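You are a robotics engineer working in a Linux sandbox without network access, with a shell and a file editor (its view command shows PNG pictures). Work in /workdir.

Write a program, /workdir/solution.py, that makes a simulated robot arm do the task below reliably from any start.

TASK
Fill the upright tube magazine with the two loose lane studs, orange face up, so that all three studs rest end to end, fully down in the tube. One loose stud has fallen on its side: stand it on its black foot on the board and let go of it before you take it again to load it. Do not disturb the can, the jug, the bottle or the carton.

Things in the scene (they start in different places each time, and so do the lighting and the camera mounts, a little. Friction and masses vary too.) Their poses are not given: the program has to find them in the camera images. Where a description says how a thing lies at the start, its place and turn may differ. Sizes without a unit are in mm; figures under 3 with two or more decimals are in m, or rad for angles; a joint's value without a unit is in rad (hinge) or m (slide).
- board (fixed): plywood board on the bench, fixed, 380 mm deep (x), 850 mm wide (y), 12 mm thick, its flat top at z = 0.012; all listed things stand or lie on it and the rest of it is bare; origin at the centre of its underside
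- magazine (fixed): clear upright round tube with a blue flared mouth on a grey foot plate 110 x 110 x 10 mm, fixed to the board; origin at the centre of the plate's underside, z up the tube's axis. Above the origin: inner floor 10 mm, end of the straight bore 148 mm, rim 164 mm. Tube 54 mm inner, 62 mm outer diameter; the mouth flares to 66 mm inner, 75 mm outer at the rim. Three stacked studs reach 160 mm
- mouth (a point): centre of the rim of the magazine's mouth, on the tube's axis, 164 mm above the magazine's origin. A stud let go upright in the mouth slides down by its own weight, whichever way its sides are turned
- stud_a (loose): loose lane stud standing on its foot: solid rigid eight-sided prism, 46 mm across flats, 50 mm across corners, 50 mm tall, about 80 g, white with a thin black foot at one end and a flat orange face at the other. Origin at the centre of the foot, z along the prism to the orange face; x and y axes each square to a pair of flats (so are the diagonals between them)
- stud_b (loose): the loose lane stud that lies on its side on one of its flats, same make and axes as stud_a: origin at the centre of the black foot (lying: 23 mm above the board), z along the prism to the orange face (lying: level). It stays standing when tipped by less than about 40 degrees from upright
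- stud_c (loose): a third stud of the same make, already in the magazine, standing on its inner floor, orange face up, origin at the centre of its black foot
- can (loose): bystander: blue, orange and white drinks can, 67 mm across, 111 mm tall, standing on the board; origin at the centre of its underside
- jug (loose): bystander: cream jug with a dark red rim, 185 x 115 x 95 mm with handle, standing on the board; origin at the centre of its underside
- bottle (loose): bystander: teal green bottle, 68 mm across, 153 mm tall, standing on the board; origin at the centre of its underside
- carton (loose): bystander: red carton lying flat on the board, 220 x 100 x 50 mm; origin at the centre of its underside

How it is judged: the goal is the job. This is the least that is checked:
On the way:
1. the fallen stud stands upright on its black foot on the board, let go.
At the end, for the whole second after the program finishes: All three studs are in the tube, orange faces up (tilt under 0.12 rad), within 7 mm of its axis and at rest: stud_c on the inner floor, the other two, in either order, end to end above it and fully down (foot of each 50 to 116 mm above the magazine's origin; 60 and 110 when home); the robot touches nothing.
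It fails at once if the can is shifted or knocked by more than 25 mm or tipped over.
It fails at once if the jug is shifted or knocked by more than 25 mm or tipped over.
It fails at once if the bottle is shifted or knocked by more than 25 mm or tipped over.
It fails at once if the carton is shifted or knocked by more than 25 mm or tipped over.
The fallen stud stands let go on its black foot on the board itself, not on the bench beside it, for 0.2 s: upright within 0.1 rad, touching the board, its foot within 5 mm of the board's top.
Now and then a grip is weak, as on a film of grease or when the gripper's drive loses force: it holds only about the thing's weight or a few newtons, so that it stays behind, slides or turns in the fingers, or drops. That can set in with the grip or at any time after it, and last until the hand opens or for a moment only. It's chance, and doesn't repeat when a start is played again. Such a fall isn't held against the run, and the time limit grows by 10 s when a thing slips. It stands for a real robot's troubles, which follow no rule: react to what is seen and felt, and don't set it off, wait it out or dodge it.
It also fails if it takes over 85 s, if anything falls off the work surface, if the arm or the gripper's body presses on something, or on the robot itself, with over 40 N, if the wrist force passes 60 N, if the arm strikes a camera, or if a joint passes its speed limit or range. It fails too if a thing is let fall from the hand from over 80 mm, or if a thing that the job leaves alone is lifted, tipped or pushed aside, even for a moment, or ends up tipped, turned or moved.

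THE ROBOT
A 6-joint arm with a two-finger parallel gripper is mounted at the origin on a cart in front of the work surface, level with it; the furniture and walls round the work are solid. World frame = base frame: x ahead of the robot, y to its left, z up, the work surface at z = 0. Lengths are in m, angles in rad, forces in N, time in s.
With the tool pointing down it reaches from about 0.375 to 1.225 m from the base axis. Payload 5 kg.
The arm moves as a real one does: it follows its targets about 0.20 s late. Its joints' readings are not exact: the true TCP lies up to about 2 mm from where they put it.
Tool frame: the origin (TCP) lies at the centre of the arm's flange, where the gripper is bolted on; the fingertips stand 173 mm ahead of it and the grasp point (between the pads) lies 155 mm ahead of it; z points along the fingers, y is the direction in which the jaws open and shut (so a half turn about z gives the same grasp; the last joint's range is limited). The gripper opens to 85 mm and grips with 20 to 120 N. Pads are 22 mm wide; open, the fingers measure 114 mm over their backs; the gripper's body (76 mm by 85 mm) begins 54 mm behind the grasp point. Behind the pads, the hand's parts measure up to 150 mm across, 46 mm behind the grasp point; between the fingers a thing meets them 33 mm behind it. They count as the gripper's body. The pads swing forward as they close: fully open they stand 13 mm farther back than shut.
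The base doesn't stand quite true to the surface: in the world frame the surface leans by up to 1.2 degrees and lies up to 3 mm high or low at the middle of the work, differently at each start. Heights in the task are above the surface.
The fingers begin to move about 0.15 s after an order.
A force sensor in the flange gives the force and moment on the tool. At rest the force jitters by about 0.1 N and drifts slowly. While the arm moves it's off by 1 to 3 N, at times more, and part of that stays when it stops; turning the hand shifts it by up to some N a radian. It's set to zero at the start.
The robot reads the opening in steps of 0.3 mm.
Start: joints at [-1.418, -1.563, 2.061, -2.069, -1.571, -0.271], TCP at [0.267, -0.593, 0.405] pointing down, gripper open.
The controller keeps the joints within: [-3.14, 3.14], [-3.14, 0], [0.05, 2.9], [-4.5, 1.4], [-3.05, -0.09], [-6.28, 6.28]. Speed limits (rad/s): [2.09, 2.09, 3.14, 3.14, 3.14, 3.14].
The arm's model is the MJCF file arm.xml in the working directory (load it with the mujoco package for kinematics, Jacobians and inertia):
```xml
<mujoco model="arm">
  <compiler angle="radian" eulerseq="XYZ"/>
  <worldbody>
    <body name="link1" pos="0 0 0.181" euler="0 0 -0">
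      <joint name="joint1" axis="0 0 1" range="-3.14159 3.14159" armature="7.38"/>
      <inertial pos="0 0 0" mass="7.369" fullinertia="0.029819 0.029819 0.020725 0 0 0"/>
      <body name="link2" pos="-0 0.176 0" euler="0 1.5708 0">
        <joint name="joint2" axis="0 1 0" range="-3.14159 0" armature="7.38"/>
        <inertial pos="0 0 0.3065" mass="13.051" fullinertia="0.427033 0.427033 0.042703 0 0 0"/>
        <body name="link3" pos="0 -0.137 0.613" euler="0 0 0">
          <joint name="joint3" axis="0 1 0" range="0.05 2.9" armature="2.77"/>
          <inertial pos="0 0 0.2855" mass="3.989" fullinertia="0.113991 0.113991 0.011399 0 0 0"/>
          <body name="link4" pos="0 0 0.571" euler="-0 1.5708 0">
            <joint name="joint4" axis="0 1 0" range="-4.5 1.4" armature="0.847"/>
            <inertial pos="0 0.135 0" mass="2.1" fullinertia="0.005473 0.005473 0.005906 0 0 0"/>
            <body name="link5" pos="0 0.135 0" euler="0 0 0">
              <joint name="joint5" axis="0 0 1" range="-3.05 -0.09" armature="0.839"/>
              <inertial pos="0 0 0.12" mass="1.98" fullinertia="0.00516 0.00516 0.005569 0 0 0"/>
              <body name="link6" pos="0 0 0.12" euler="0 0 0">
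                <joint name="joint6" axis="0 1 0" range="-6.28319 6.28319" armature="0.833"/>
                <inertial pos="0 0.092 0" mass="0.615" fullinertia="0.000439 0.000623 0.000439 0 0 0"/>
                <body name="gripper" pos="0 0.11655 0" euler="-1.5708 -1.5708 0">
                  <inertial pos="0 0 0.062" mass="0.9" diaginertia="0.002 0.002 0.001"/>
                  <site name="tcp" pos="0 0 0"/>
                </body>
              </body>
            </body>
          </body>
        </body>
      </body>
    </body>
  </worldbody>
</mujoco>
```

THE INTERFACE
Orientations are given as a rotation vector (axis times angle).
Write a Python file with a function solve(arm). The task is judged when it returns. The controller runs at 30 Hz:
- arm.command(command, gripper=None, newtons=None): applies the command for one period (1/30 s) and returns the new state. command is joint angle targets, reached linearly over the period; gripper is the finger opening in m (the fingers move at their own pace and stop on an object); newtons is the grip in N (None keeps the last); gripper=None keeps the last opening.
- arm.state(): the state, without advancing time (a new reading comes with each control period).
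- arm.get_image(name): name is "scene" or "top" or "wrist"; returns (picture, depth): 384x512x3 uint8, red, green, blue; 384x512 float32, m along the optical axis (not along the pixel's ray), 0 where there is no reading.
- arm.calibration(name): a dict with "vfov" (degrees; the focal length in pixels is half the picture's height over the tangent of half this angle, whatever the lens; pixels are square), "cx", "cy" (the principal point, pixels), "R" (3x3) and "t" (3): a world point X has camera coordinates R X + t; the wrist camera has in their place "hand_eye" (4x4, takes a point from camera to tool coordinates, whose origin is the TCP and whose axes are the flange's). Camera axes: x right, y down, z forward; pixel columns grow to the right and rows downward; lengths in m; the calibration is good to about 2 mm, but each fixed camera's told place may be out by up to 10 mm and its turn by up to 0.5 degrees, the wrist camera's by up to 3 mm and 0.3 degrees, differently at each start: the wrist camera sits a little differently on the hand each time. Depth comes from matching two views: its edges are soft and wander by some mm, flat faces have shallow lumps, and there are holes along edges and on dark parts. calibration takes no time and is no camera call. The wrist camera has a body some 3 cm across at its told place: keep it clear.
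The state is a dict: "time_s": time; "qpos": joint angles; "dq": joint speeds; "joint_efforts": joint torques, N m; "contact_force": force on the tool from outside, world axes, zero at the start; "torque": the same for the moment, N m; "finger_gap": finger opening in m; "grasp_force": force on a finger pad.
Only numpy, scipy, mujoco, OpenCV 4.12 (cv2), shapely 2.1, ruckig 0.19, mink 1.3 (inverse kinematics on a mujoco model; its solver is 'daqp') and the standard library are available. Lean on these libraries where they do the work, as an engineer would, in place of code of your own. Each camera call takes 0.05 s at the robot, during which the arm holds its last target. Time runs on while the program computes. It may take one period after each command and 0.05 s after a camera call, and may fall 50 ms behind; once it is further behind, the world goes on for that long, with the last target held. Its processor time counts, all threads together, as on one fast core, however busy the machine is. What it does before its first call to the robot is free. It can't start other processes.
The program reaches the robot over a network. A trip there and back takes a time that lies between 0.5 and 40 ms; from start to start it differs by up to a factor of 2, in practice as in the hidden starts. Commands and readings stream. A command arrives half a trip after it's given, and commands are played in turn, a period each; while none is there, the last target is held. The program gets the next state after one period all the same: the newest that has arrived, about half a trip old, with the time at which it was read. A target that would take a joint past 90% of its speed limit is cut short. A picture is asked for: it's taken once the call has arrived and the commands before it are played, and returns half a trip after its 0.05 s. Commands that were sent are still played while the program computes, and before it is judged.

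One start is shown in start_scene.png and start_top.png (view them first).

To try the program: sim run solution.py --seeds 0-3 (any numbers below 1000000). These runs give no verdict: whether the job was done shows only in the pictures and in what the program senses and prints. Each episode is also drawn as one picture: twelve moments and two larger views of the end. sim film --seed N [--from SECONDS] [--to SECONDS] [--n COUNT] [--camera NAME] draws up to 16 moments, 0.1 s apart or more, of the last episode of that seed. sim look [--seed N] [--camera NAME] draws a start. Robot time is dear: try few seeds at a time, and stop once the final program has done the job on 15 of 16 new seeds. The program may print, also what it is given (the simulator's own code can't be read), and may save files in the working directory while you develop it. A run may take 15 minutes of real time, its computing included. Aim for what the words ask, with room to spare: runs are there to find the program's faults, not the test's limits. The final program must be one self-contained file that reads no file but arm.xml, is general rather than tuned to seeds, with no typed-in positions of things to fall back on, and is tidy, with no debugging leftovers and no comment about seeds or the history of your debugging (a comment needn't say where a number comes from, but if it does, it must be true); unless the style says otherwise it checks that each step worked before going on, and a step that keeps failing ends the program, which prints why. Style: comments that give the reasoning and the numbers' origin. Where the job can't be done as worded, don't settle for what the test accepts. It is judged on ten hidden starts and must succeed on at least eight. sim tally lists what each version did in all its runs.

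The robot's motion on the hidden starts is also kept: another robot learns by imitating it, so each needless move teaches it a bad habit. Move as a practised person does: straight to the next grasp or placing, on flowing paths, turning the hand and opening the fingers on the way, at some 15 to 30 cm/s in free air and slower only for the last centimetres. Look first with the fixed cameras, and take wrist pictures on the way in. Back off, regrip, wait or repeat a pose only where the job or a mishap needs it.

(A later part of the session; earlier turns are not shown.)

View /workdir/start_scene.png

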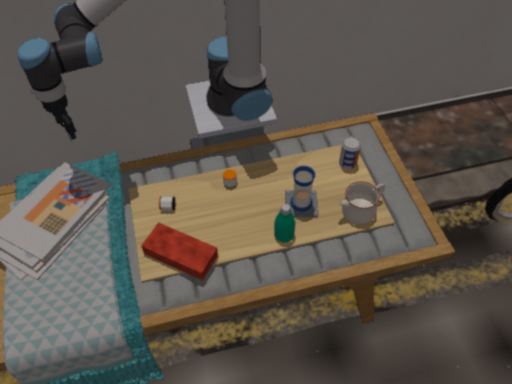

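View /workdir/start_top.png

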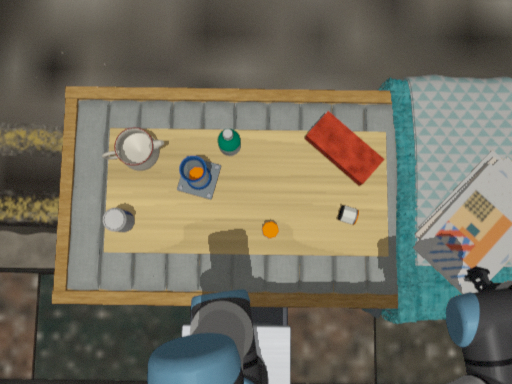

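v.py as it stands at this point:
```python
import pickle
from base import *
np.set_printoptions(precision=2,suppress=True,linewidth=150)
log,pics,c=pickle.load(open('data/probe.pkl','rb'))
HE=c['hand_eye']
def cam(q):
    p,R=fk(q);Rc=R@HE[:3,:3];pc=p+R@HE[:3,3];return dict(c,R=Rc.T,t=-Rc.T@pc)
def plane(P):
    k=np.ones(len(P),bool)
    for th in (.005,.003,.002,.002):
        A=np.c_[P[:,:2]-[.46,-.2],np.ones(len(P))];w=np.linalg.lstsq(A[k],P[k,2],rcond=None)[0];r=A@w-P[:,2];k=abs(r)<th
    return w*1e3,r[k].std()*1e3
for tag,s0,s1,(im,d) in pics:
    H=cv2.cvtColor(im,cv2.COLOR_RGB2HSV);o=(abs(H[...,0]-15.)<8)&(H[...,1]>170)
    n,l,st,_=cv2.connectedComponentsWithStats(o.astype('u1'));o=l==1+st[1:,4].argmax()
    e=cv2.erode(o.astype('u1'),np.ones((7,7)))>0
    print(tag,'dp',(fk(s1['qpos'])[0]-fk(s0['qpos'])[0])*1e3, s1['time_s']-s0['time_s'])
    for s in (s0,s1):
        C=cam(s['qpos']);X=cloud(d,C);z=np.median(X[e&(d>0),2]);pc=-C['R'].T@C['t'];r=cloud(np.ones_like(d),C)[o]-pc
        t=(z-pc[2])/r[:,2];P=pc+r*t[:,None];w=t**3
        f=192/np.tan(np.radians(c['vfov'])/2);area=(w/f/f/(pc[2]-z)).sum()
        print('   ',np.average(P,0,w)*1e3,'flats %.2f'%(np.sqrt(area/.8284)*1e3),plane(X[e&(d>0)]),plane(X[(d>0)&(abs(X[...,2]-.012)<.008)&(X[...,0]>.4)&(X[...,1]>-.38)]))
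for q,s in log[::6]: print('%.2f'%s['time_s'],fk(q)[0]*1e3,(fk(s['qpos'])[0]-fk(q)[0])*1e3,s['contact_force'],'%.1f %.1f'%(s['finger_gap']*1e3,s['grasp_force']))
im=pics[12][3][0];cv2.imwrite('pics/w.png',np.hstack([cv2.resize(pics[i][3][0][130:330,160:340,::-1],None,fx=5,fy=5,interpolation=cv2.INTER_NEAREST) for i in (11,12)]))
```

```bash
cd /workdir; cat > solution.py <<'E'
"""Load two lane studs into a tube magazine, standing the fallen one up first.

The top camera gives the layout and an obstacle map.  Wrist pictures taken on the
way in correct each grasp and placing.  Before a placing, the held stud and its
target are measured in the same picture, so camera mount and joint errors cancel.

Poses are 4x4 matrices in the world frame, in metres.  The hand frame is the tool
frame moved to the grasp point.  A stud's frame lies at its centre, with z towards
the orange face and x and y square to flats.
"""
from collections import namedtuple

import cv2
import mujoco
import numpy as np
import ruckig
from scipy.optimize import least_squares
from scipy.spatial.transform import Rotation

cv2.setNumThreads(1)

# Sizes from the task description; heights are above the board's top.
DT = 1 / 30
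CAMERA_CALL = 0.05
GRASP_POINT = 0.155
PAD_HALF_WIDTH = 0.011
BOARD_THICKNESS = 0.012
STUD_HALF, STUD_FLAT, STUD_CORNER = 0.025, 0.023, 0.025
STUD_BALL = np.hypot(STUD_HALF, STUD_CORNER)
TUBE_FLOOR, BORE_RADIUS = 0.010, 0.027
RIM_HEIGHT, RIM_RADIUS = 0.164, 0.0375

# The tips stand 18 mm past the grasp point when shut and about 2 mm less on a stud.
FINGERTIP = 0.0157
# The fingers do not fit into the tube, and a stud may not fall 80 mm.  Held by its top
# 13 mm and let go with the tips 4 mm over the rim, the first slides 54 + 13 + 4 = 71 mm.
PINCH, RIM_GAP = 0.013, 0.004
# A stud's edge lies 34 mm from its centre and the palm 33 mm behind the grasp point,
# so a slanted grasp stays 9 mm short of the centre, which the pads still cover.
STAND_OFF = 0.009
GRIP_FORCE = 50
# Finger opening and clearance to keep: first with room to spare, then for tight spots.
ROOMS = ((0.074, 0.018), (0.060, 0.008), (0.056, 0.0))

FREE_SPEED, NEAR_SPEED, TURN_SPEED, JOINT_SPEED = 0.27, 0.06, 1.4, 1.5
BRAKING = 0.5        # m/s^2 between the two speeds: about 7 cm of path
BUMP_FORCE = 12.0    # well above the sensor's 1 to 3 N error in motion
MAX_MISHAPS = 7

X, Y, Z = np.eye(3)
FLAT_ANGLES = np.arange(8) * np.pi / 4
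FLATS = np.c_[np.cos(FLAT_ANGLES), np.sin(FLAT_ANGLES), np.zeros(8)]
CORNERS = np.array([[STUD_CORNER * np.cos(a), STUD_CORNER * np.sin(a), z]
                    for a in FLAT_ANGLES + np.pi / 8 for z in (-STUD_HALF, STUD_HALF)])


class Mishap(Exception):
    """A step did not work; look again and retry."""


class GiveUp(Exception):
    """The job cannot be finished."""


# ---------------------------------------------------------------- geometry

def norm(v):
    return np.linalg.norm(v, axis=-1)


def unit(v):
    return v / norm(v)


def turn(rotvec):
    return Rotation.from_rotvec(rotvec).as_matrix()


def turn_between(a, b):
    """World rotation vector that takes the orientation of a to that of b."""
    return Rotation.from_matrix(b[:3, :3] @ a[:3, :3].T).as_rotvec()


def pose(rotation, position):
    T = np.eye(4)
    T[:3, :3], T[:3, 3] = rotation, position
    return T


def nudged(T, shift, rotvec=(0, 0, 0)):
    """T shifted, and turned about its own origin, along world axes."""
    return pose(turn(rotvec) @ T[:3, :3], T[:3, 3] + shift)


def to_world(T, points):
    return points @ T[:3, :3].T + T[:3, 3]


def to_local(T, points):
    return (points - T[:3, 3]) @ T[:3, :3]


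def axes(z, y):
    """The orientation with this z axis and its y axis as near as possible to y."""
    x = unit(np.cross(y, z))
    return np.c_[x, np.cross(z, x), z]


def ease(t):
    t = np.clip(t, 0, 1)
    return t * t * (3 - 2 * t)


class Plane:
    """The board's top, fitted to points of which most lie on it."""

    def __init__(self, points):
        design = np.c_[points[:, :2], np.ones(len(points))]
        fit = np.array([0, 0, np.median(points[:, 2])])
        for band in (0.012, 0.006, 0.004, 0.003):
            near = np.abs(design @ fit - points[:, 2]) < band
            fit = np.linalg.lstsq(design[near], points[near, 2], rcond=None)[0]
        self.fit = fit
        self.up = unit(np.array([-fit[0], -fit[1], 1]))

    def height(self, points):
        return points @ self.up - self.fit[2] * self.up[2]

    def point(self, xy, height):
        """The point with this x and y that lies at a height above the plane."""
        return np.r_[xy[:2], self.fit @ np.r_[xy[:2], 1] + height / self.up[2]]


# ---------------------------------------------------------------- seeing

class View:
    """One picture as world points with colour classes."""

    def __init__(self, picture, depth, calibration, camera, hand=None, gap=None):
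        self.picture, self.camera, self.hand = picture, camera, hand
        self.focal = depth.shape[0] / 2 / np.tan(np.radians(calibration["vfov"]) / 2)
        self.principal = np.array([calibration["cx"], calibration["cy"]])
        right = (np.arange(depth.shape[1]) - self.principal[0]) / self.focal
        down = (np.arange(depth.shape[0]) - self.principal[1]) / self.focal
        seen = np.dstack([right * depth, down[:, None] * depth, depth])
        self.points = cv2.transform(seen, camera[:3])
        self.valid = depth > 0
        if hand is not None:
            x, y, z = cv2.split(cv2.transform(self.points, np.linalg.inv(hand)[:3]))
            fingers = (np.abs(x) < 0.02) & (np.abs(y) > gap / 2 - 0.003) & (np.abs(y) < 0.08)
            self.valid &= (z > -0.033) & ~(fingers & (z < 0.025))
        # Hue and saturation hardly change with the light: plywood lies between the
        # studs' white and their orange in saturation.
        hue, saturation, value = cv2.split(cv2.cvtColor(picture, cv2.COLOR_RGB2HSV))
        self.black = value < 42
        self.white = (saturation < 55) & ~self.black
        self.orange = (hue > 5) & (hue < 26) & (saturation > 175) & ~self.black
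        self.wood = (hue > 10) & (hue < 40) & (saturation > 60) & (saturation < 170)
        self.blue = (hue > 98) & (hue < 125) & (saturation > 110)

    def pixels(self, points):
        local = to_local(self.camera, points)
        return (local[..., :2] / local[..., 2:] * self.focal + self.principal).astype(np.float32)

    def board_points(self):
        """The largest patch of wood at about the board's height."""
        level = np.abs(self.points[..., 2] - BOARD_THICKNESS) < 0.035
        count, labels, stats, _ = cv2.connectedComponentsWithStats(
            shrunk(self.wood & (level | ~self.valid), 2).astype(np.uint8))
        if count < 2 or stats[1:, cv2.CC_STAT_AREA].max() < 2000:
            raise Mishap("the board is not in view")
        patch = labels == 1 + stats[1:, cv2.CC_STAT_AREA].argmax()
        return thinned(self.points[patch & self.valid], 3000)


def shrunk(mask, pixels):
    return cv2.erode(mask.astype(np.uint8), np.ones((2 * pixels + 1,) * 2, np.uint8)) > 0


def thinned(rows, count):
    return rows[::len(rows) // count + 1]


def stud_sized_blobs(view, plane, allowed):
    """Rough centres of the free-standing things of a stud's size among the allowed pixels."""
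    height = plane.height(view.points)
    raised = view.valid & allowed & (height > 0.02)
    joined = cv2.morphologyEx(raised.astype(np.uint8), cv2.MORPH_CLOSE, np.ones((3, 3), np.uint8))
    count, labels, stats, _ = cv2.connectedComponentsWithStats(joined)
    centres = []
    for label in range(1, count):
        if stats[label, cv2.CC_STAT_AREA] < 50:
            continue
        blob = (labels == label) & raised
        points, top = view.points[blob], np.percentile(height[blob], 90)
        middle = np.percentile(points, (3, 97), axis=0).mean(0)
        radius = np.percentile(norm(points[:, :2] - middle[:2]), 95)
        area = len(points) * (to_local(view.camera, middle)[2] / view.focal) ** 2
        if 0.016 < radius < 0.04 and 0.026 < top < 0.075 and area > 0.0008:
            centres.append(plane.point(middle, top - STUD_FLAT))
    return centres


def fit_prism(points, ends, stud):
    """Point-to-plane fit of a stud, and the mean misfit left.

    ends tells where each point belongs: +1 orange face, -1 black foot, 0 white flats.
    """
    for scale in np.geomspace(0.008, 0.0015, 14):
        local = to_local(stud, points)
        flat = FLATS[(local @ FLATS.T).argmax(1)]
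        end = np.where(ends == 0, np.sign(local[:, 2]), ends)
        radial = (local * flat).sum(1) - STUD_FLAT
        axial = local[:, 2] * end - STUD_HALF
        # A point lies on its own face, and merely within the faces that bound it.
        active = np.r_[(ends == 0) | (radial > 0), (ends != 0) | (axial > 0)]
        error = np.r_[radial, axial] * active
        normal = np.r_[flat, end[:, None] * Z]
        jacobian = np.c_[normal, np.cross(np.r_[local, local], normal) / STUD_HALF]
        weighted = jacobian.T * active / (1 + (error / scale) ** 2)
        # The damping leaves what the picture does not show as it was guessed.
        step = np.linalg.solve(weighted @ jacobian + 0.004 * len(points) * np.eye(6),
                               weighted @ error)
        stud = stud @ pose(turn(step[3:] / STUD_HALF), step[:3])
    return stud, np.minimum(norm(error.reshape(2, -1).T), 0.006).mean()


def snap_to_face(view, stud):
    """Sharpen a fit with the outline of an end face, if one is seen whole."""
    eye = to_local(stud, view.camera[:3, 3])
    level = np.sign(eye[2]) * STUD_HALF
    if abs(unit(eye - level * Z)[2]) < 0.55:
        return stud
    cell = 0.0005
    x, y = np.meshgrid(*[np.arange(-0.03, 0.03, cell)] * 2)
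    face = to_world(stud, np.dstack([x, y, np.full_like(x, level)]))
    colour = view.orange if level > 0 else view.black
    cover = cv2.remap(colour.astype(np.float32), view.pixels(face), None, cv2.INTER_LINEAR)
    octagon = 8 * STUD_FLAT ** 2 * np.tan(np.pi / 8)
    if not 0.88 < cover.sum() * cell ** 2 / octagon < 1.08:
        return stud
    # The phase of an octagon's eighth moment points at its corners.
    spots = x + 1j * y
    centre = np.average(spots, weights=cover)
    spin = np.angle(-np.sum(cover * (spots - centre) ** 8)) / 8
    return stud @ pose(turn(spin * Z), [centre.real, centre.imag, 0])


def measure_stud(view, plane, centre, orientation=None):
    """Pose of the stud near centre, or None.  With no orientation given, all rests are tried."""
    close_up = view.hand is not None
    column, row = np.round(view.pixels(centre)).astype(int)
    reach = STUD_BALL + 0.012
    size = int(view.focal * reach / max(to_local(view.camera, centre)[2], 0.05))
    window = np.s_[max(row - size, 0):max(row + size, 0), max(column - size, 0):max(column + size, 0)]
    points = view.points[window]
    if points.size == 0:
        return None
    # 13 mm keeps out the magazine's grey foot plate; shrinking keeps out the soft edges.
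    near = view.valid[window] & (norm(points - centre) < reach) & (plane.height(points) > 0.013)
    orange, black, white = (near & shrunk(colour[window], 2 if close_up else 0)
                            for colour in (view.orange, view.black, view.white))
    chosen = orange | black | white
    if chosen.sum() < (250 if close_up else 50):
        return None
    sample = thinned(points[chosen], 500)
    ends = thinned((orange.astype(int) - black)[chosen], 500)
    if orientation is not None:
        guesses = [orientation]
    else:
        guesses = [axes(Z, Y), axes(-Z, Y)] + [axes(heading, Z) for heading in FLATS]
    stud, misfit = min((fit_prism(sample, ends, pose(guess, centre)) for guess in guesses),
                       key=lambda fit: fit[1])
    if misfit > (0.0015 if close_up else 0.004):
        return None
    # Seen from the side, only the thin coloured edges tell the ends apart.
    along = to_local(stud, points)[..., 2]
    if along[near & view.orange[window]].sum() < along[near & view.black[window]].sum():
        stud = stud @ pose(turn(np.pi * X), 0)
    return snap_to_face(view, stud) if close_up else stud


def measure_mouth(view, plane, guess):
    """Centre of the rim near guess, from the outer edge of its blue ring, or None."""
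    centre = plane.point(guess, RIM_HEIGHT)
    across = axes(plane.up, Y)[:, :2]
    angles = np.linspace(0, 2 * np.pi, 120, endpoint=False)
    spokes = np.c_[np.cos(angles), np.sin(angles)]
    radii = RIM_RADIUS + np.arange(-0.014, 0.014, 0.0002)
    pixels = view.pixels(centre + radii[None, :, None] * (spokes @ across.T)[:, None])
    red, _, blue = cv2.split(cv2.remap(view.picture, pixels, None, cv2.INTER_LINEAR).astype(float))
    ring = blue > 1.6 * red + 8
    # Where the hand or its stud hides the ring, the blue ends at something above the rim.
    hidden = plane.height(cv2.remap(view.points, pixels, None, cv2.INTER_NEAREST)) > RIM_HEIGHT + 0.008
    hidden &= view.hand is not None
    edge = []
    for spoke, is_ring, is_hidden in zip(spokes, ring, hidden):
        if is_ring.any() and not is_ring[-1]:
            last = np.flatnonzero(is_ring)[-1]
            if is_hidden[last:last + 25].mean() < 0.6:
                edge.append(spoke * radii[last])
    if len(edge) < 30:
        return None
    edge, shift = np.array(edge), np.zeros(2)
    for scale in (0.003, 0.0005):
        fit = least_squares(lambda c: norm(edge - c) - RIM_RADIUS, shift,
                            loss="cauchy", f_scale=scale, x_scale=0.001)
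        shift = fit.x
    # At least a quarter of the circle must agree with the fit.
    tolerance = 0.0012 if view.hand is not None else 0.003
    return centre + across @ shift if np.sum(np.abs(fit.fun) < tolerance) >= 30 else None


def studs_in_tube(view, plane, mouth):
    """The count, from the height of the top orange face; None if no face rests at such a height."""
    points = view.points[shrunk(view.orange, 2) & view.valid]
    points = points[norm(np.cross(points - mouth, plane.up)) < BORE_RADIUS]
    if len(points) < 30:
        return None
    low, middle, high = np.percentile(plane.height(points), (25, 50, 75))
    count = (middle - TUBE_FLOOR) / (2 * STUD_HALF)
    return round(count) if abs(count - round(count)) < 0.1 and high - low < 0.006 else None


class Layout:
    """What stands where: board, magazine, loose studs and a height map of the rest."""

    CELL = 0.004
    ORIGIN, SHAPE = np.array([0.0, -0.9]), (300, 450)    # the space in front of the arm
    LAYERS = np.arange(0.02, 0.2, 0.01)

    def __init__(self, view):
        board = view.board_points()
        self.plane = Plane(board)
        self.map_shift = np.zeros(2)
        self.registered = False
        outline = cv2.boxPoints(cv2.minAreaRect(np.float32(np.c_[self.cells(board)[::-1]])))
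        inside = cv2.fillConvexPoly(np.zeros(self.SHAPE, np.uint8), np.int32(outline.round()), 1)
        self.inset = self.distances(inside == 0) - self.distances(inside == 1)

        height = self.plane.height(view.points)
        over_board = view.valid & (self.inset[self.cells(view.points)] > -0.04)
        ring = view.points[over_board & view.blue & (np.abs(height - RIM_HEIGHT) < 0.025)]
        if len(ring) < 15:
            raise Mishap("the magazine is not in view")
        self.mouth = measure_mouth(view, self.plane, np.percentile(ring, (3, 97), axis=0).mean(0))
        if self.mouth is None:
            raise Mishap("the magazine's rim cannot be made out")
        studs = [measure_stud(view, self.plane, centre)
                 for centre in stud_sized_blobs(view, self.plane, over_board)]
        self.studs = [self.at_rest(stud) for stud in studs if stud is not None]
        if len(self.studs) != 2:
            raise Mishap(f"{len(self.studs)} loose studs are in view, not 2")

        # The robot shows only above the layers or within 0.3 m of its base axis.
        solid = (view.valid & (height > self.LAYERS[0]) & (height < self.LAYERS[-1])
                 & (norm(view.points[..., :2]) > 0.3))
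        points = view.points[solid]
        for centre in [self.mouth] + [stud[:3, 3] for stud in self.studs]:
            points = points[norm(points[:, :2] - centre[:2]) > RIM_RADIUS + 0.01]
        tops = np.zeros(self.SHAPE)
        np.maximum.at(tops, self.cells(points), self.plane.height(points))
        self.gaps = np.dstack([self.distances(tops > layer) for layer in self.LAYERS])

    def cells(self, points):
        index = ((points[..., :2] - self.map_shift - self.ORIGIN) / self.CELL).astype(int)
        return tuple(np.clip(index[..., i], 0, self.SHAPE[i] - 1) for i in (0, 1))

    def distances(self, mask):
        return cv2.distanceTransform((~mask).astype(np.uint8), cv2.DIST_L2, 5) * self.CELL

    def at_rest(self, stud):
        """A far camera's rough fit, squared up to stand or lie flat on the board."""
        axis, up = stud[:3, 2], self.plane.up
        if abs(axis @ up) > 0.7:
            return pose(axes(np.sign(axis @ up) * up, Y), self.plane.point(stud[:3, 3], STUD_HALF))
        return pose(axes(unit(axis - axis @ up * up), up), self.plane.point(stud[:3, 3], STUD_FLAT))

    def register(self, plane, shift):
        """Take out the top camera's mounting error, as the first wrist picture shows it."""
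        for stud in self.studs:
            stud[:3, 3] = plane.point(stud[:2, 3] + shift, self.plane.height(stud[:3, 3]))
        self.mouth = plane.point(self.mouth[:2] + shift, RIM_HEIGHT)
        self.plane, self.map_shift, self.registered = plane, shift, True

    def stands_on_board(self, stud):
        return (stud[:3, 2] @ self.plane.up > np.cos(0.1)
                and abs(self.plane.height(stud[:3, 3]) - STUD_HALF) < 0.006)

    def clearance(self, centres, radii):
        """Least gap between these balls and anything around."""
        height, cells = self.plane.height(centres), self.cells(centres)
        # What reaches one layer may reach almost to the next, 10 mm higher.
        over = np.maximum(height[:, None] - self.LAYERS - 0.01, 0)
        off_axis = norm(np.cross(centres - self.mouth, self.plane.up))
        floor = np.where(self.inset[cells] > -0.02, 0, -BOARD_THICKNESS)
        floor = np.where(off_axis < 0.08, TUBE_FLOOR, floor)    # the foot plate's corners
        gaps = [np.hypot(self.gaps[cells], over).min(1),
                np.hypot(np.maximum(off_axis - RIM_RADIUS, 0), np.maximum(height - RIM_HEIGHT, 0))]
        gaps += [norm(centres - stud[:3, 3]) - STUD_BALL for stud in self.studs]
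        # The floor is known far better than the outlines are: its gap counts fourfold.
        return min((np.min(gaps, axis=0) - radii).min(), 4 * (height - floor - radii).min())

    def free_spots(self, near):
        """Places for a stud, well within the board and clear of everything, nearest first."""
        steps = np.arange(-10, 11) * 0.03
        spots = near[:2] + np.dstack(np.meshgrid(steps, steps)).reshape(-1, 2)
        cells = self.cells(spots)
        free = (self.inset[cells] > 0.035) & (self.gaps[cells][:, 0] > 0.055)
        spots = spots[free & (norm(spots - self.mouth[:2]) > 0.115)]
        for stud in self.studs:
            spots = spots[norm(spots - stud[:2, 3]) > 0.085]
        return spots[np.argsort(norm(spots - near[:2]))]


# ---------------------------------------------------------------- moving

class Body:
    """The arm's kinematics, and its shape as a set of balls."""

    def __init__(self, camera_place):
        self.model = mujoco.MjModel.from_xml_path("arm.xml")
        self.data = mujoco.MjData(self.model)
        # Rows are x, y, z and radius.  The hand's follow the sizes in the description.
        palm = [[0, side * y, z, r] for side in (-1, 1)
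                for y, z, r in ((0.053, -0.05, 0.022), (0.04, -0.075, 0.025))]
        palm += [[x, y, -0.07, 0.02] for x in (-0.022, 0.022) for y in (-0.025, 0.025)]
        palm += [[0, 0, z, 0.05] for z in np.arange(-0.1, -0.31, -0.034)]
        self.palm = np.array(palm + [[*camera_place, 0.026]])
        self.finger = np.array([[x, 0.007, z, 0.008] for x in (-0.005, 0.005)
                                for z in (0.008, -0.004, -0.016)] + [[0, 0.011, -0.03, 0.016]])
        self.links = {
            "link1": np.array([[0, 0, -0.12, 0.11], [0, 0, 0, 0.1]]),
            "link2": np.array([[0, 0, z, 0.07 if z else 0.1] for z in np.linspace(0, 0.5, 7)]),
            "link3": np.array([[0, 0, z, 0.055] for z in np.linspace(0.2, 0.571, 7)]),
            "link5": np.array([[0, 0, z, 0.055] for z in (-0.03, 0.02, 0.07)]),
        }

    def hand(self, q):
        self.data.qpos[:] = q
        mujoco.mj_kinematics(self.model, self.data)
        rotation = self.data.site_xmat[0].reshape(3, 3)
        return pose(rotation, self.data.site_xpos[0] + GRASP_POINT * rotation[:, 2])

    def joints(self, hand, q):
        """Inverse kinematics by Newton steps from q; None if out of reach or range."""
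        jacobian = np.zeros((6, 6))
        low, high = self.model.jnt_range.T
        for _ in range(25):
            now = self.hand(q)
            error = np.r_[hand[:3, 3] - now[:3, 3], turn_between(now, hand)]
            if norm(error) < 2e-5:
                return q if np.all((q > low + 0.04) & (q < high - 0.04)) else None
            mujoco.mj_comPos(self.model, self.data)
            mujoco.mj_jac(self.model, self.data, jacobian[:3], jacobian[3:],
                          now[:3, 3].copy(), self.model.site_bodyid[0])
            step = np.linalg.lstsq(jacobian, error, rcond=1e-4)[0]
            q = q + step / max(1, np.abs(step).max() / 0.4)
        return None

    def hand_balls(self, opening):
        finger = self.finger + [0, opening / 2, 0, 0]
        return np.r_[self.palm, finger, finger * [1, -1, 1, 1]]

    def link_balls(self, *names):
        """World balls of these links, at the joints last given to hand()."""
        rows = []
        for name in names:
            link, balls = self.data.body(name), self.links[name]
            rows.append(np.c_[balls[:, :3] @ link.xmat.reshape(3, 3).T + link.xpos, balls[:, 3]])
        return np.vstack(rows)

    def posture_is_safe(self, q, layout):
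        """Whether the joints have range left and the arm clears itself and the work."""
        low, high = self.model.jnt_range.T
        if q is None or np.any((q < low + 0.1) | (q > high - 0.1)):
            return False
        palm = np.c_[to_world(self.hand(q), self.palm[:, :3]), self.palm[:, 3]]
        wrist, forearm = self.link_balls("link5"), self.link_balls("link3")
        for a, b in ((np.r_[palm, wrist], self.link_balls("link1", "link2")), (palm, forearm)):
            if np.min(norm(a[:, None, :3] - b[:, :3]) - a[:, None, 3] - b[:, 3]) < 0.005:
                return False
        links = np.r_[wrist, forearm]
        return layout.clearance(links[:, :3], links[:, 3]) > 0.02


class Path:
    """Straight out by leave, one Bezier arc on which the hand turns, straight in from enter."""

    def __init__(self, start, goal, leave, enter, extra_height=0.0):
        self.start, self.goal, self.rotvec = start, goal, turn_between(start, goal)
        a, d = start[:3, 3] + leave, goal[:3, 3] + enter
        handle, rise = min(0.02 + 0.15 * norm((d - a)[:2]), 0.06), d[2] - a[2]
        b = a + (unit(leave) * (handle + 0.5 * max(rise, 0)) if leave.any() else (d - a) / 3)
        c = d + (unit(enter) * (handle + 0.3 * max(-rise, 0)) if enter.any() else (a - d) / 3)
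        b, c = b + extra_height * Z, c + extra_height * Z
        t = np.linspace(0, 1, 81)[:, None]
        arc = (1 - t) ** 3 * a + 3 * (1 - t) ** 2 * t * b + 3 * (1 - t) * t ** 2 * c + t ** 3 * d
        out = np.linspace(start[:3, 3], a, int(norm(leave) / 0.004) + 1)[:-1]
        into = np.linspace(d, goal[:3, 3], int(norm(enter) / 0.004) + 1)[1:]
        self.points = np.r_[out, arc, into]
        self.turned = np.r_[np.zeros(len(out)), ease(t[:, 0]), np.ones(len(into))]
        self.arc = range(len(out), len(out) + len(arc), 4)
        self.gone = np.r_[0, np.cumsum(norm(np.diff(self.points, axis=0)))]
        self.left = self.gone[-1] - self.gone

    def at(self, index):
        """The hand's pose at a fractional index into the points."""
        knots = np.arange(len(self.points))
        *position, turned = (np.interp(index, knots, row) for row in (*self.points.T, self.turned))
        return pose(turn(turned * self.rotvec) @ self.start[:3, :3], position)

    def schedule(self, arc_joints, end_speed):
        """The index for each control period: fast in free air, slow for the last 15 mm."""
        speed = np.sqrt(np.minimum(end_speed ** 2 + 2 * BRAKING * np.maximum(self.left - 0.015, 0),
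                                   (2 * NEAR_SPEED) ** 2 + 2 * BRAKING * self.gone))
        knots = np.arange(len(self.points))
        joint_travel = np.r_[0, np.cumsum(np.abs(np.diff(arc_joints, axis=0)).max(1))]
        spans = np.array([np.diff(self.gone) / np.minimum(speed[1:], FREE_SPEED),
                          np.diff(self.turned) * norm(self.rotvec) / TURN_SPEED,
                          np.diff(np.interp(knots, self.arc, joint_travel)) / JOINT_SPEED])
        # The 4-norm is a maximum without kinks; ruckig adds a smooth start and stop.
        clock = np.r_[0, np.cumsum(np.linalg.norm(spans, ord=4, axis=0) + 1e-5)]
        request, profile = ruckig.InputParameter(1), ruckig.Trajectory(1)
        request.current_position, request.target_position = [0.0], [clock[-1]]
        request.max_velocity, request.max_acceleration, request.max_jerk = [1.0], [5.0], [50.0]
        ruckig.Ruckig(1).calculate(request, profile)
        times = np.linspace(0, profile.duration, int(profile.duration / DT) + 2)
        return np.interp([profile.at_time(t)[0][0] for t in times], clock, knots)


class Robot:
    """Commands, pictures and guarded moves."""

    def __init__(self, arm):
        self.arm = arm
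        self.hand_eye = nudged(np.array(arm.calibration("wrist")["hand_eye"]), -GRASP_POINT * Z)
        self.body = Body(self.hand_eye[:3, 3])
        self.state = arm.state()
        self.q = np.array(self.state["qpos"])
        self.opening = self.state["finger_gap"]
        self.held = None    # the held stud's pose in the hand frame

    @property
    def hand(self):
        """The commanded pose."""
        return self.body.hand(self.q)

    def step(self):
        self.state = self.arm.command(self.q, self.opening, GRIP_FORCE)

    def wait(self, seconds, until=lambda: False):
        for _ in range(round(seconds / DT)):
            self.step()
            if until():
                return True
        return False

    def settle(self, within=0.001):
        self.wait(0.6, lambda: norm((self.body.hand(self.state["qpos"]) - self.hand)[:3, 3]) < within)

    def look(self, name):
        calibration, before = self.arm.calibration(name), self.arm.state()
        picture, depth = self.arm.get_image(name)
        after = self.state = self.arm.state()
        if name != "wrist":
            return View(picture, depth, calibration, np.linalg.inv(pose(calibration["R"], calibration["t"])))
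        # The arm may be moving: the picture is one camera call older than the state after it.
        age = CAMERA_CALL / max(after["time_s"] - before["time_s"], CAMERA_CALL)
        hand = self.body.hand(age * before["qpos"] + (1 - age) * after["qpos"])
        return View(picture, depth, calibration, hand @ self.hand_eye, hand, after["finger_gap"])

    def grip(self, stud):
        self.opening = 0.0
        firm = self.wait(1.0, lambda: self.state["grasp_force"] > 0.7 * GRIP_FORCE
                         and self.state["finger_gap"] < 2 * STUD_CORNER + 0.002)
        if not firm or self.state["finger_gap"] < 2 * STUD_FLAT - 0.005:
            raise Mishap("the fingers got no firm hold of the stud")
        self.held = np.linalg.inv(self.hand) @ stud

    def release(self, opening):
        self.opening, self.held = opening, None
        if not self.wait(1.5, lambda: self.state["finger_gap"] > opening - 0.004):
            raise Mishap("the fingers did not open")

    def plan(self, layout, goal, leave, enter):
        """The lowest arc that clears everything, and the joints along it."""
        balls = self.body.hand_balls(max(self.opening, 2 * STUD_FLAT))
        if self.held is not None:
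            balls = np.r_[balls, np.c_[to_world(self.held, CORNERS), np.full(len(CORNERS), 0.003)]]
        for extra_height in (0, 0.03, 0.06, 0.1, 0.15, 0.22, 0.3):
            path = Path(self.hand, goal, leave, enter, extra_height)
            hands = [path.at(index) for index in path.arc]
            gaps = np.array([layout.clearance(to_world(hand, balls[:, :3]), balls[:, 3]) for hand in hands])
            # The arc's ends are as tight as the job makes them; between them it keeps 25 mm.
            gone = path.gone[path.arc]
            wanted = np.minimum(min(gaps[0], 0.015) + 0.1 * (gone - gone[0]),
                                min(gaps[-1], 0.015) + 0.1 * (gone[-1] - gone)) - 0.004
            if np.any(gaps < np.minimum(wanted, 0.025)):
                continue
            joints = [self.q]
            for hand in hands:
                joints.append(self.body.joints(hand, joints[-1]))
                inner = 4 < len(joints) < len(hands) - 1
                if joints[-1] is None or (inner and not self.body.posture_is_safe(joints[-1], layout)):
                    break
            else:
                return path, np.array(joints[1:])
        raise Mishap("there is no clear path")

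    def move(self, layout, goal, leave=np.zeros(3), enter=np.zeros(3), end_speed=NEAR_SPEED,
             looks=(), aim=None):
        """Go to goal in one sweep.

        When the way left falls below each distance in looks, aim gets a wrist view and
        returns a better goal, into which the rest of the path is blended.
        """
        path, joints = self.plan(layout, goal, leave, enter)
        schedule = path.schedule(joints, end_speed)
        ticks = np.arange(len(schedule))
        lefts = np.interp(schedule, np.arange(len(path.left)), path.left)
        looks = list(looks)
        old = new = offset = np.zeros(6)
        tick, blend, blend_ticks, pace = 0.0, 1.0, 1.0, 1.0
        free_force = self.state["contact_force"]
        while tick < ticks[-1] or blend < 1:
            tick = min(tick + (pace if blend < 1 else 1), ticks[-1])
            blend += 1 / blend_ticks
            offset = old + (new - old) * ease(blend)
            q = self.body.joints(nudged(path.at(np.interp(tick, ticks, schedule)), offset[:3], offset[3:]), self.q)
            if q is None:
                raise Mishap("the corrected goal is out of reach")
            self.q = q
            self.step()
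            if self.held is not None and self.state["finger_gap"] < 2 * STUD_FLAT - 0.008:
                self.held = None
                raise Mishap("the stud slipped out of the fingers")
            # The sensor's zero wanders as the hand moves and turns, so it is tracked slowly.
            push = self.state["contact_force"] - free_force
            free_force = free_force + 0.05 * push
            if norm(push) > BUMP_FORCE and tick * DT > 0.5:    # the grip's strain eases at lift-off
                self.q = np.array(self.state["qpos"])
                raise Mishap("the hand met resistance")
            left = np.interp(tick, ticks, lefts)
            if looks and left < looks[0]:
                looks = [distance for distance in looks if distance <= left]
                better = aim(self.look("wrist"))
                old, new = offset, np.r_[better[:3, 3] - goal[:3, 3], turn_between(goal, better)]
                # Corrections are gentle, and done with a third of the way still to go.
                blend = 0.0
                blend_ticks = max(0.1, norm((new - old)[:3]) / 0.05, norm((new - old)[3:]) / 1.0) / DT
                pace = min(1.0, max(np.sum(lefts > left / 3) - tick, 0) / blend_ticks)


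# ---------------------------------------------------------------- the job

Transfer = namedtuple("Transfer", "grasp placed opening")


class Loader:
    def __init__(self, arm):
        self.robot = Robot(arm)
        self.home = self.robot.hand
        self.loaded = 1
        self.layout = self.survey()

    def survey(self):
        for _ in range(3):
            try:
                return Layout(self.robot.look("top"))
            except Mishap as mishap:
                reason = str(mishap)
        raise GiveUp(reason)

    @property
    def up(self):
        return self.layout.plane.up

    def report(self, text):
        print(f"{self.robot.state['time_s']:5.1f} s: {text}")

    # Choosing grasps and places

    def fits(self, hand, opening, margin):
        body = self.robot.body
        balls = body.hand_balls(opening)
        return (self.layout.clearance(to_world(hand, balls[:, :3]), balls[:, 3]) > margin
                and body.posture_is_safe(body.joints(hand, self.robot.q), self.layout))

    def pinches(self, stud, like):
        """The eight grasps on the top of an upright stud, those turned least from like first."""
        position = stud[:3, 3] + (STUD_HALF - PINCH + FINGERTIP) * self.up
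        grasps = [pose(axes(-self.up, stud[:3, :3] @ flat), position) for flat in FLATS]
        return sorted(grasps, key=lambda grasp: norm(turn_between(like, grasp)))

    def choose_pinch(self, stud):
        for opening, margin in ROOMS:
            for grasp in self.pinches(stud, self.robot.hand):
                if self.fits(grasp, opening, margin):
                    return grasp, opening
        raise Mishap("there is no room to grasp the standing stud")

    def swings(self, stud, pitch):
        """Grasps from which a swing about the level jaw axis brings the stud to a pitch.

        Pitch 0 is upright and pi/2 lying.  Yields cost, grasp and the stud's orientation
        after the swing.  The hand shares the swing between its lean at the grasp and its
        lean at the placing; past about 60 degrees its body would come too near the board.
        """
        jaws = FLATS @ stud[:3, :3].T
        slopes = np.abs(jaws @ self.up)
        for jaw in jaws[slopes < slopes.min() + 0.1]:
            level = unit(jaw - jaw @ self.up * self.up)
            above = unit(self.up - jaw @ self.up * jaw)
            now = np.arctan2(np.cross(above, stud[:3, 2]) @ jaw, above @ stud[:3, 2])
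            swing = np.copysign(pitch, now) - now
            for uneven in np.radians([0, 8, -8, 15, -15]):
                rotation = turn((uneven - swing / 2) * jaw) @ axes(-above, jaw)
                grasp = pose(rotation, stud[:3, 3] - STAND_OFF * rotation[:, 2])
                after = turn((uneven + swing / 2) * level) @ axes(-self.up, level)
                # With the camera on the orange side, the held stud is measured best.
                blind = rotation[:, 0] @ stud[:3, 2] < 0
                cost = 0.4 * norm(turn_between(self.robot.hand, grasp)) + 2 * abs(uneven) + blind
                yield cost, grasp, after @ rotation.T @ stud[:3, :3]

    def can_go_on_from(self, stud, hand):
        """Whether a stud put down like this leaves good room for its next grasp."""
        if stud[:3, 2] @ self.up > 0.7:
            return self.fits(self.pinches(stud, hand)[0], *ROOMS[0])
        approach = -unit(stud[:3, 2] + self.up)
        grasp = pose(axes(approach, np.cross(stud[:3, 2], self.up)), stud[:3, 3] - STAND_OFF * approach)
        return self.fits(grasp, *ROOMS[0])

    def choose_place(self, stud, swings):
        """Of these swings, the grasp and the stud's pose on the board that cost least motion."""
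        spots = self.layout.free_spots(stud[:3, 3])[:60]
        distances = norm(spots - stud[:2, 3])
        options = [(cost + 0.7 * abs(yaw) + 9 * distance, grasp, orientation, yaw, spot)
                   for cost, grasp, orientation in swings
                   for yaw in np.radians([0, 25, -25, 50, -50, 80, -80, 120, -120, 160, -160])
                   for spot, distance in zip(spots, distances)]
        for _, grasp, orientation, yaw, spot in sorted(options, key=lambda option: option[0])[:2500]:
            height = -np.min(CORNERS @ orientation.T @ self.up)
            placed = pose(turn(yaw * self.up) @ orientation, self.layout.plane.point(spot, height))
            hand = placed @ np.linalg.inv(stud) @ grasp
            if self.fits(hand, *ROOMS[0]) and self.can_go_on_from(placed, hand):
                return grasp, placed
        return None

    def choose_transfer(self, stud):
        """Stand the stud up if one swing can; if not, lay it where the next one can."""
        upside_down = stud[:3, 2] @ self.up < -0.35
        pitches = (np.pi / 2,) if upside_down else (0, np.pi / 2)
        for opening, margin in ROOMS:
            for pitch in pitches:
                swings = [swing for swing in self.swings(stud, pitch)
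                          if self.fits(swing[1], opening, margin)
                          and self.fits(nudged(swing[1], -0.045 * swing[1][:3, 2]), opening, margin)]
                choice = self.choose_place(stud, swings)
                if choice is not None:
                    return Transfer(*choice, opening)
        raise Mishap("there is no room to grasp the fallen stud")

    # Steps

    def take(self, stud, grasp, opening, regrasp):
        """Grasp a stud; regrasp gives the grasp for its pose as the wrist camera sees it."""
        robot, layout = self.robot, self.layout

        def aim(view):
            nonlocal stud
            plane = layout.plane if layout.registered else Plane(view.board_points())
            centre = plane.point(stud[:3, 3], layout.plane.height(stud[:3, 3]))
            seen = measure_stud(view, plane, centre, stud[:3, :3])
            if seen is None or seen[:3, 2] @ stud[:3, 2] < np.cos(0.5):
                raise Mishap("the stud does not lie as expected")
            if not layout.registered:
                layout.register(plane, seen[:2, 3] - stud[:2, 3])
            stud, better = seen, regrasp(seen)
            if not self.fits(better, opening, -0.002):
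                raise Mishap("seen from close by, the grasp has no room")
            return better

        robot.opening = opening
        hand = robot.hand
        if norm(hand[:3, 3] - stud[:3, 3]) < 0.02 and hand[:3, 1] @ grasp[:3, 1] > np.cos(0.3):
            # The open fingers are astride the stud just put down: they swing about it.
            robot.move(layout, grasp)
        else:
            # Only a hand that is down among things has to back out before it travels.
            beside_stud = norm(hand[:3, 3] - stud[:3, 3]) < 0.05
            at_mouth = norm(hand[:3, 3] - layout.mouth) < 0.05
            leave = -hand[:3, 2] * (0.05 if beside_stud else 0.015 if at_mouth else 0)
            robot.move(layout, grasp, leave, -0.045 * grasp[:3, 2], looks=(0.065, 0.02), aim=aim)
        robot.grip(stud)

    def put_down(self, placed):
        """Swing the held stud to its pose on the board, let go and see how it rests."""
        robot, layout = self.robot, self.layout
        goal = placed @ np.linalg.inv(robot.held)

        def aim(view):
            self.measure_held(view)
            # A small turn in the fingers is made up for.  After a larger one the stud
            # is lowered as it is held, to settle on whichever face it will.
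            error = np.cross((goal @ robot.held)[:3, 2], placed[:3, 2])
            better = nudged(goal, 0, error * min(1, 0.15 / max(norm(error), 1e-6)))
            if not self.fits(better, *ROOMS[1]):
                better = goal
            plane = Plane(view.board_points())
            balls = robot.body.hand_balls(2 * STUD_FLAT)
            stud_gap = plane.height(to_world(better @ robot.held, CORNERS)).min() - 0.0005
            hand_gap = (plane.height(to_world(better, balls[:, :3])) - balls[:, 3]).min() - 0.004
            return nudged(better, -min(stud_gap, hand_gap) * self.up)

        in_mouth = norm(robot.hand[:3, 3] - layout.mouth) < 0.06
        robot.move(layout, goal, (0.045 if in_mouth else 0.012) * self.up, 0.016 * self.up,
                   end_speed=NEAR_SPEED / 2, looks=(0.014,), aim=aim)
        robot.settle(0.002)
        stud = robot.hand @ robot.held
        robot.release(ROOMS[0][0])
        stud = measure_stud(robot.look("wrist"), layout.plane, stud[:3, 3], placed[:3, :3])
        if stud is None or abs((stud[:3, 2] - placed[:3, 2]) @ self.up) > 0.1 or stud[:3, 2] @ placed[:3, 2] < np.cos(0.1):
            raise Mishap("the stud did not stay as it was put down")
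        layout.studs.append(stud)
        self.report("stud stands on the board, let go" if layout.stands_on_board(stud)
                    else "stud laid down for a better grasp")

    def measure_held(self, view):
        expected = view.hand @ self.robot.held
        stud = measure_stud(view, self.layout.plane, expected[:3, 3], expected[:3, :3])
        if stud is None:
            stud = measure_stud(view, self.layout.plane, expected[:3, 3])
        if stud is None:
            raise Mishap("the stud is not seen in the fingers")
        self.robot.held = np.linalg.inv(view.hand) @ stud

    def loading_pose(self):
        """The hand's pose that has the held stud on the tube's axis and the tips just over the rim."""
        hand, held = self.robot.hand, self.robot.held
        if held[2, 2] > -np.cos(0.35):
            raise Mishap("the stud has turned in the fingers")
        hand = nudged(hand, 0, np.cross((hand @ held)[:3, 2], self.up))
        hand = nudged(hand, self.layout.mouth - (hand @ held)[:3, 3])
        tips = to_world(hand, np.array([[side * PAD_HALF_WIDTH, 0, FINGERTIP] for side in (-1, 1)]))
        lift = RIM_GAP - np.min((tips - self.layout.mouth) @ self.up)
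        fall = RIM_HEIGHT + lift - STUD_HALF - TUBE_FLOOR - 2 * STUD_HALF * self.loaded
        if fall > 0.076:
            raise Mishap("the stud sits too deep in the fingers to be let go low enough")
        return nudged(hand, lift * self.up)

    def load(self):
        """Lower the held stud into the mouth, let go and see that it went home."""
        robot, layout = self.robot, self.layout

        def aim(view):
            self.measure_held(view)
            mouth = measure_mouth(view, Plane(view.board_points()), layout.mouth)
            if mouth is None:
                raise Mishap("the mouth is not seen under the stud")
            layout.mouth = mouth
            return self.loading_pose()

        # The straight way in starts with the foot 25 mm over the rim.
        robot.move(layout, self.loading_pose(), 0.015 * self.up, 0.058 * self.up, looks=(0.046,), aim=aim)
        robot.settle(0.002)
        robot.release(ROOMS[0][0])
        for _ in range(3):
            view = robot.look("wrist")
            if studs_in_tube(view, Plane(view.board_points()), layout.mouth) == self.loaded + 1:
                self.loaded += 1
                self.report(f"{self.loaded} studs are down in the tube")
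                return
            robot.wait(0.2)
        raise Mishap("the stud did not slide home")

    def next_step(self):
        """Load a standing stud if there is one, which also makes room for turning the other."""
        robot, layout = self.robot, self.layout
        layout.studs.sort(key=layout.stands_on_board)
        stud = layout.studs.pop()
        if layout.stands_on_board(stud):
            grasp, opening = self.choose_pinch(stud)
            self.take(stud, grasp, opening, lambda seen: self.pinches(seen, grasp)[0])
            self.load()
        else:
            grasp, placed, opening = self.choose_transfer(stud)
            self.take(stud, grasp, opening, lambda seen: same_grasp(stud, grasp, seen))
            self.put_down(placed)

    # Recovering

    def empty_hand(self):
        """Put down a stud that is still held; it is let go only where it cannot fall."""
        robot = self.robot
        robot.settle()
        if robot.held is not None and robot.state["finger_gap"] > 2 * STUD_FLAT - 0.005:
            stud = robot.hand @ robot.held
            if self.layout.plane.height(to_world(stud, CORNERS)).min() > 0.012:
                axis = self.layout.at_rest(stud)[:3, 2]
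                orientation = turn(np.cross(stud[:3, 2], axis)) @ stud[:3, :3]
                choice = self.choose_place(stud, [(0, robot.hand, orientation)])
                if choice is None:
                    raise GiveUp("there is no place to put the held stud down")
                self.put_down(choice[1])
        if robot.opening == 0:
            robot.release(ROOMS[1][0])

    def hover(self, xy, height):
        """Bring the hand, pointing down, to where its camera overlooks a place."""
        robot, layout, hand = self.robot, self.layout, self.robot.hand
        goal = pose(axes(-self.up, hand[:3, 1]), layout.plane.point(xy, height))
        for _ in range(6):
            if self.fits(goal, *ROOMS[0]):
                break
            goal = nudged(goal, 0.025 * self.up)
        low = layout.plane.height(hand[:3, 3]) < 0.07 or norm(hand[:3, 3] - layout.mouth) < 0.05
        robot.move(layout, goal, -hand[:3, 2] * (0.04 if low else 0), end_speed=FREE_SPEED / 2)
        robot.opening = ROOMS[0][0]
        robot.settle()

    def loose_blobs(self, view):
        """Rough centres of stud-sized things that the map does not hold."""
        layout, points = self.layout, view.points
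        cells, plane = layout.cells(points), Plane(view.board_points())
        unknown = ((layout.gaps[..., 0][cells] > 0.008) & (layout.inset[cells] > -0.15)
                   & (norm(points[..., :2] - layout.mouth[:2]) > RIM_RADIUS) & (plane.height(points) < 0.09))
        return [layout.plane.point(centre, plane.height(centre))
                for centre in stud_sized_blobs(view, plane, unknown)]

    def is_new(self, centre):
        return all(norm(centre - stud[:3, 3]) > 0.035 for stud in self.layout.studs)

    def take_stock(self):
        """Add what the wrist camera sees from here; tell whether all three studs are known."""
        layout, view = self.layout, self.robot.look("wrist")
        centres = self.loose_blobs(view)
        if norm(view.hand[:2, 3] - layout.mouth[:2]) < 0.03:
            count = studs_in_tube(view, Plane(view.board_points()), layout.mouth)
            if count is not None and count <= 3:
                self.loaded = count
            heights = layout.plane.height(view.points[view.valid & (norm(view.points - layout.mouth) < 0.05)])
            if np.sum(heights > RIM_HEIGHT + 0.008) > 300:    # a stud is caught in the mouth
                centres.append(layout.mouth + 0.01 * self.up)
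        for centre in filter(self.is_new, centres):
            stud = measure_stud(view, layout.plane, centre)
            if stud is not None and self.is_new(stud[:3, 3]):
                layout.studs.append(stud)
        return self.loaded + len(layout.studs) >= 3

    def search(self):
        """Find the studs afresh, moving no more than it takes to see them all."""
        robot, layout = self.robot, self.layout
        position = robot.hand[:3, 3]
        if layout.plane.height(position) < 0.1:
            self.hover(position, 0.12)
        elif norm(position - layout.mouth) < 0.06:
            self.hover(layout.mouth, RIM_HEIGHT + 0.08)
        else:
            robot.wait(0.5)    # a dropped stud has to come to rest
        layout.studs = []
        if self.take_stock() or self.search_from_afar():
            return
        self.hover(layout.mouth, RIM_HEIGHT + 0.08)
        if self.take_stock():
            return
        robot.move(layout, self.home, end_speed=FREE_SPEED / 2)    # out of the fixed cameras' way
        robot.settle()
        if not self.search_from_afar():
            raise Mishap("a stud is neither loose in view nor orange face up in the tube")

    def search_from_afar(self):
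        """Take a close look at each new stud that the fixed cameras show."""
        centres = [centre for name in ("top", "scene") for centre in self.loose_blobs(self.robot.look(name))]
        for centre in filter(self.is_new, centres):
            self.hover(centre, 0.14)
            if self.take_stock():
                return True
        return False

    def run(self):
        mishaps, in_order = 0, True
        while self.loaded < 3:
            try:
                if in_order:
                    self.next_step()
                else:
                    self.empty_hand()
                    self.search()
                    in_order = True
            except Mishap as mishap:
                mishaps, in_order = mishaps + 1, False
                if mishaps > MAX_MISHAPS:
                    raise GiveUp(f"too many mishaps, the last: {mishap}") from None
                self.report(f"{mishap}; looking again")
        if norm(self.robot.hand[:3, 3] - self.layout.mouth) < 0.05:
            self.robot.move(self.layout, nudged(self.robot.hand, 0.04 * self.up), end_speed=FREE_SPEED / 2)
        self.report("the magazine is full")


def same_grasp(stud, grasp, seen):
    """The grasp carried over to a better measured pose of the stud, on the nearest pair of flats."""
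    relative = np.linalg.inv(stud) @ grasp
    return min((seen @ pose(turn(angle * Z), 0) @ relative for angle in FLAT_ANGLES),
               key=lambda moved: norm(turn_between(grasp, moved)))


def solve(arm):
    try:
        Loader(arm).run()
    except (GiveUp, Mishap) as reason:
        print(f"Stopped: {reason}")
E
cat > t1.py <<'E'
import pickle,time
from solution import *
import solution as S
np.set_printoptions(precision=2,suppress=True,linewidth=150)
fp=S.fit_prism;mis=[]
def f(*a):
    r=fp(*a);mis.append(r[1]*1e3);return r
S.fit_prism=f
def d(s): return None if s is None else (s[:3,3]*1e3,s[:3,2],round(np.degrees(np.arctan2(s[1,2],s[0,2])),1),round(np.degrees(np.arctan2(s[1,0],s[0,0]))%45,1))
for i in range(7,-1,-1):
    D=pickle.load(open(f'data/s{i}.pkl','rb'))
    for n in('top2','top'):
        c=D['ctop'];t=time.process_time();v=View(*D[n],c,np.linalg.inv(pose(c['R'],c['t'])));mis.clear();L=Layout(v)
        print(i,'%.2f'%(time.process_time()-t),L.mouth*1e3,*[d(s)[:3] for s in L.studs],np.sort(np.reshape(mis,(2,-1)))[:,0])
log,pics,c=pickle.load(open('data/probe.pkl','rb'));he=nudged(c['hand_eye'],-GRASP_POINT*Z);B=Body(he[:3,3])
L.studs.sort(key=L.stands_on_board)
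for k,(tag,s0,s1,im) in enumerate(pics):
    age=.05/(s1['time_s']-s0['time_s']);h=B.hand(age*s0['qpos']+(1-age)*s1['qpos'])
    t=time.process_time();v=View(*im,c,h@he,h,s1['finger_gap']);t1=time.process_time();P=Plane(v.board_points());t2=time.process_time()
    a=L.studs[1];cen=a[:3,3] if k<8 else h[:3,3]-.025*Z
    s=measure_stud(v,P,cen,a[:3,:3]);t3=time.process_time();print(tag,d(s),mis[-1],np.diff([t,t1,t2,t3])*1e3)
    sn=S.snap_to_face;S.snap_to_face=lambda v,s:s;print('    nosnap',d(measure_stud(v,P,cen,a[:3,:3])));S.snap_to_face=sn
    mis.clear();print('    B',d(measure_stud(v,P,L.studs[0][:3,3])),np.array(mis))
    if k>8:
        t=time.process_time();m=measure_mouth(v,P,L.mouth);print('    M',m if m is None else m*1e3,time.process_time()-t,np.percentile(P.height(v.points[shrunk(v.blue,1)&v.valid]),(50,75,90))*1e3)
E
OMP_NUM_THREADS=1 OPENBLAS_NUM_THREADS=1 python t1.py | sed 's/array//g;s/np.float64//g'
```

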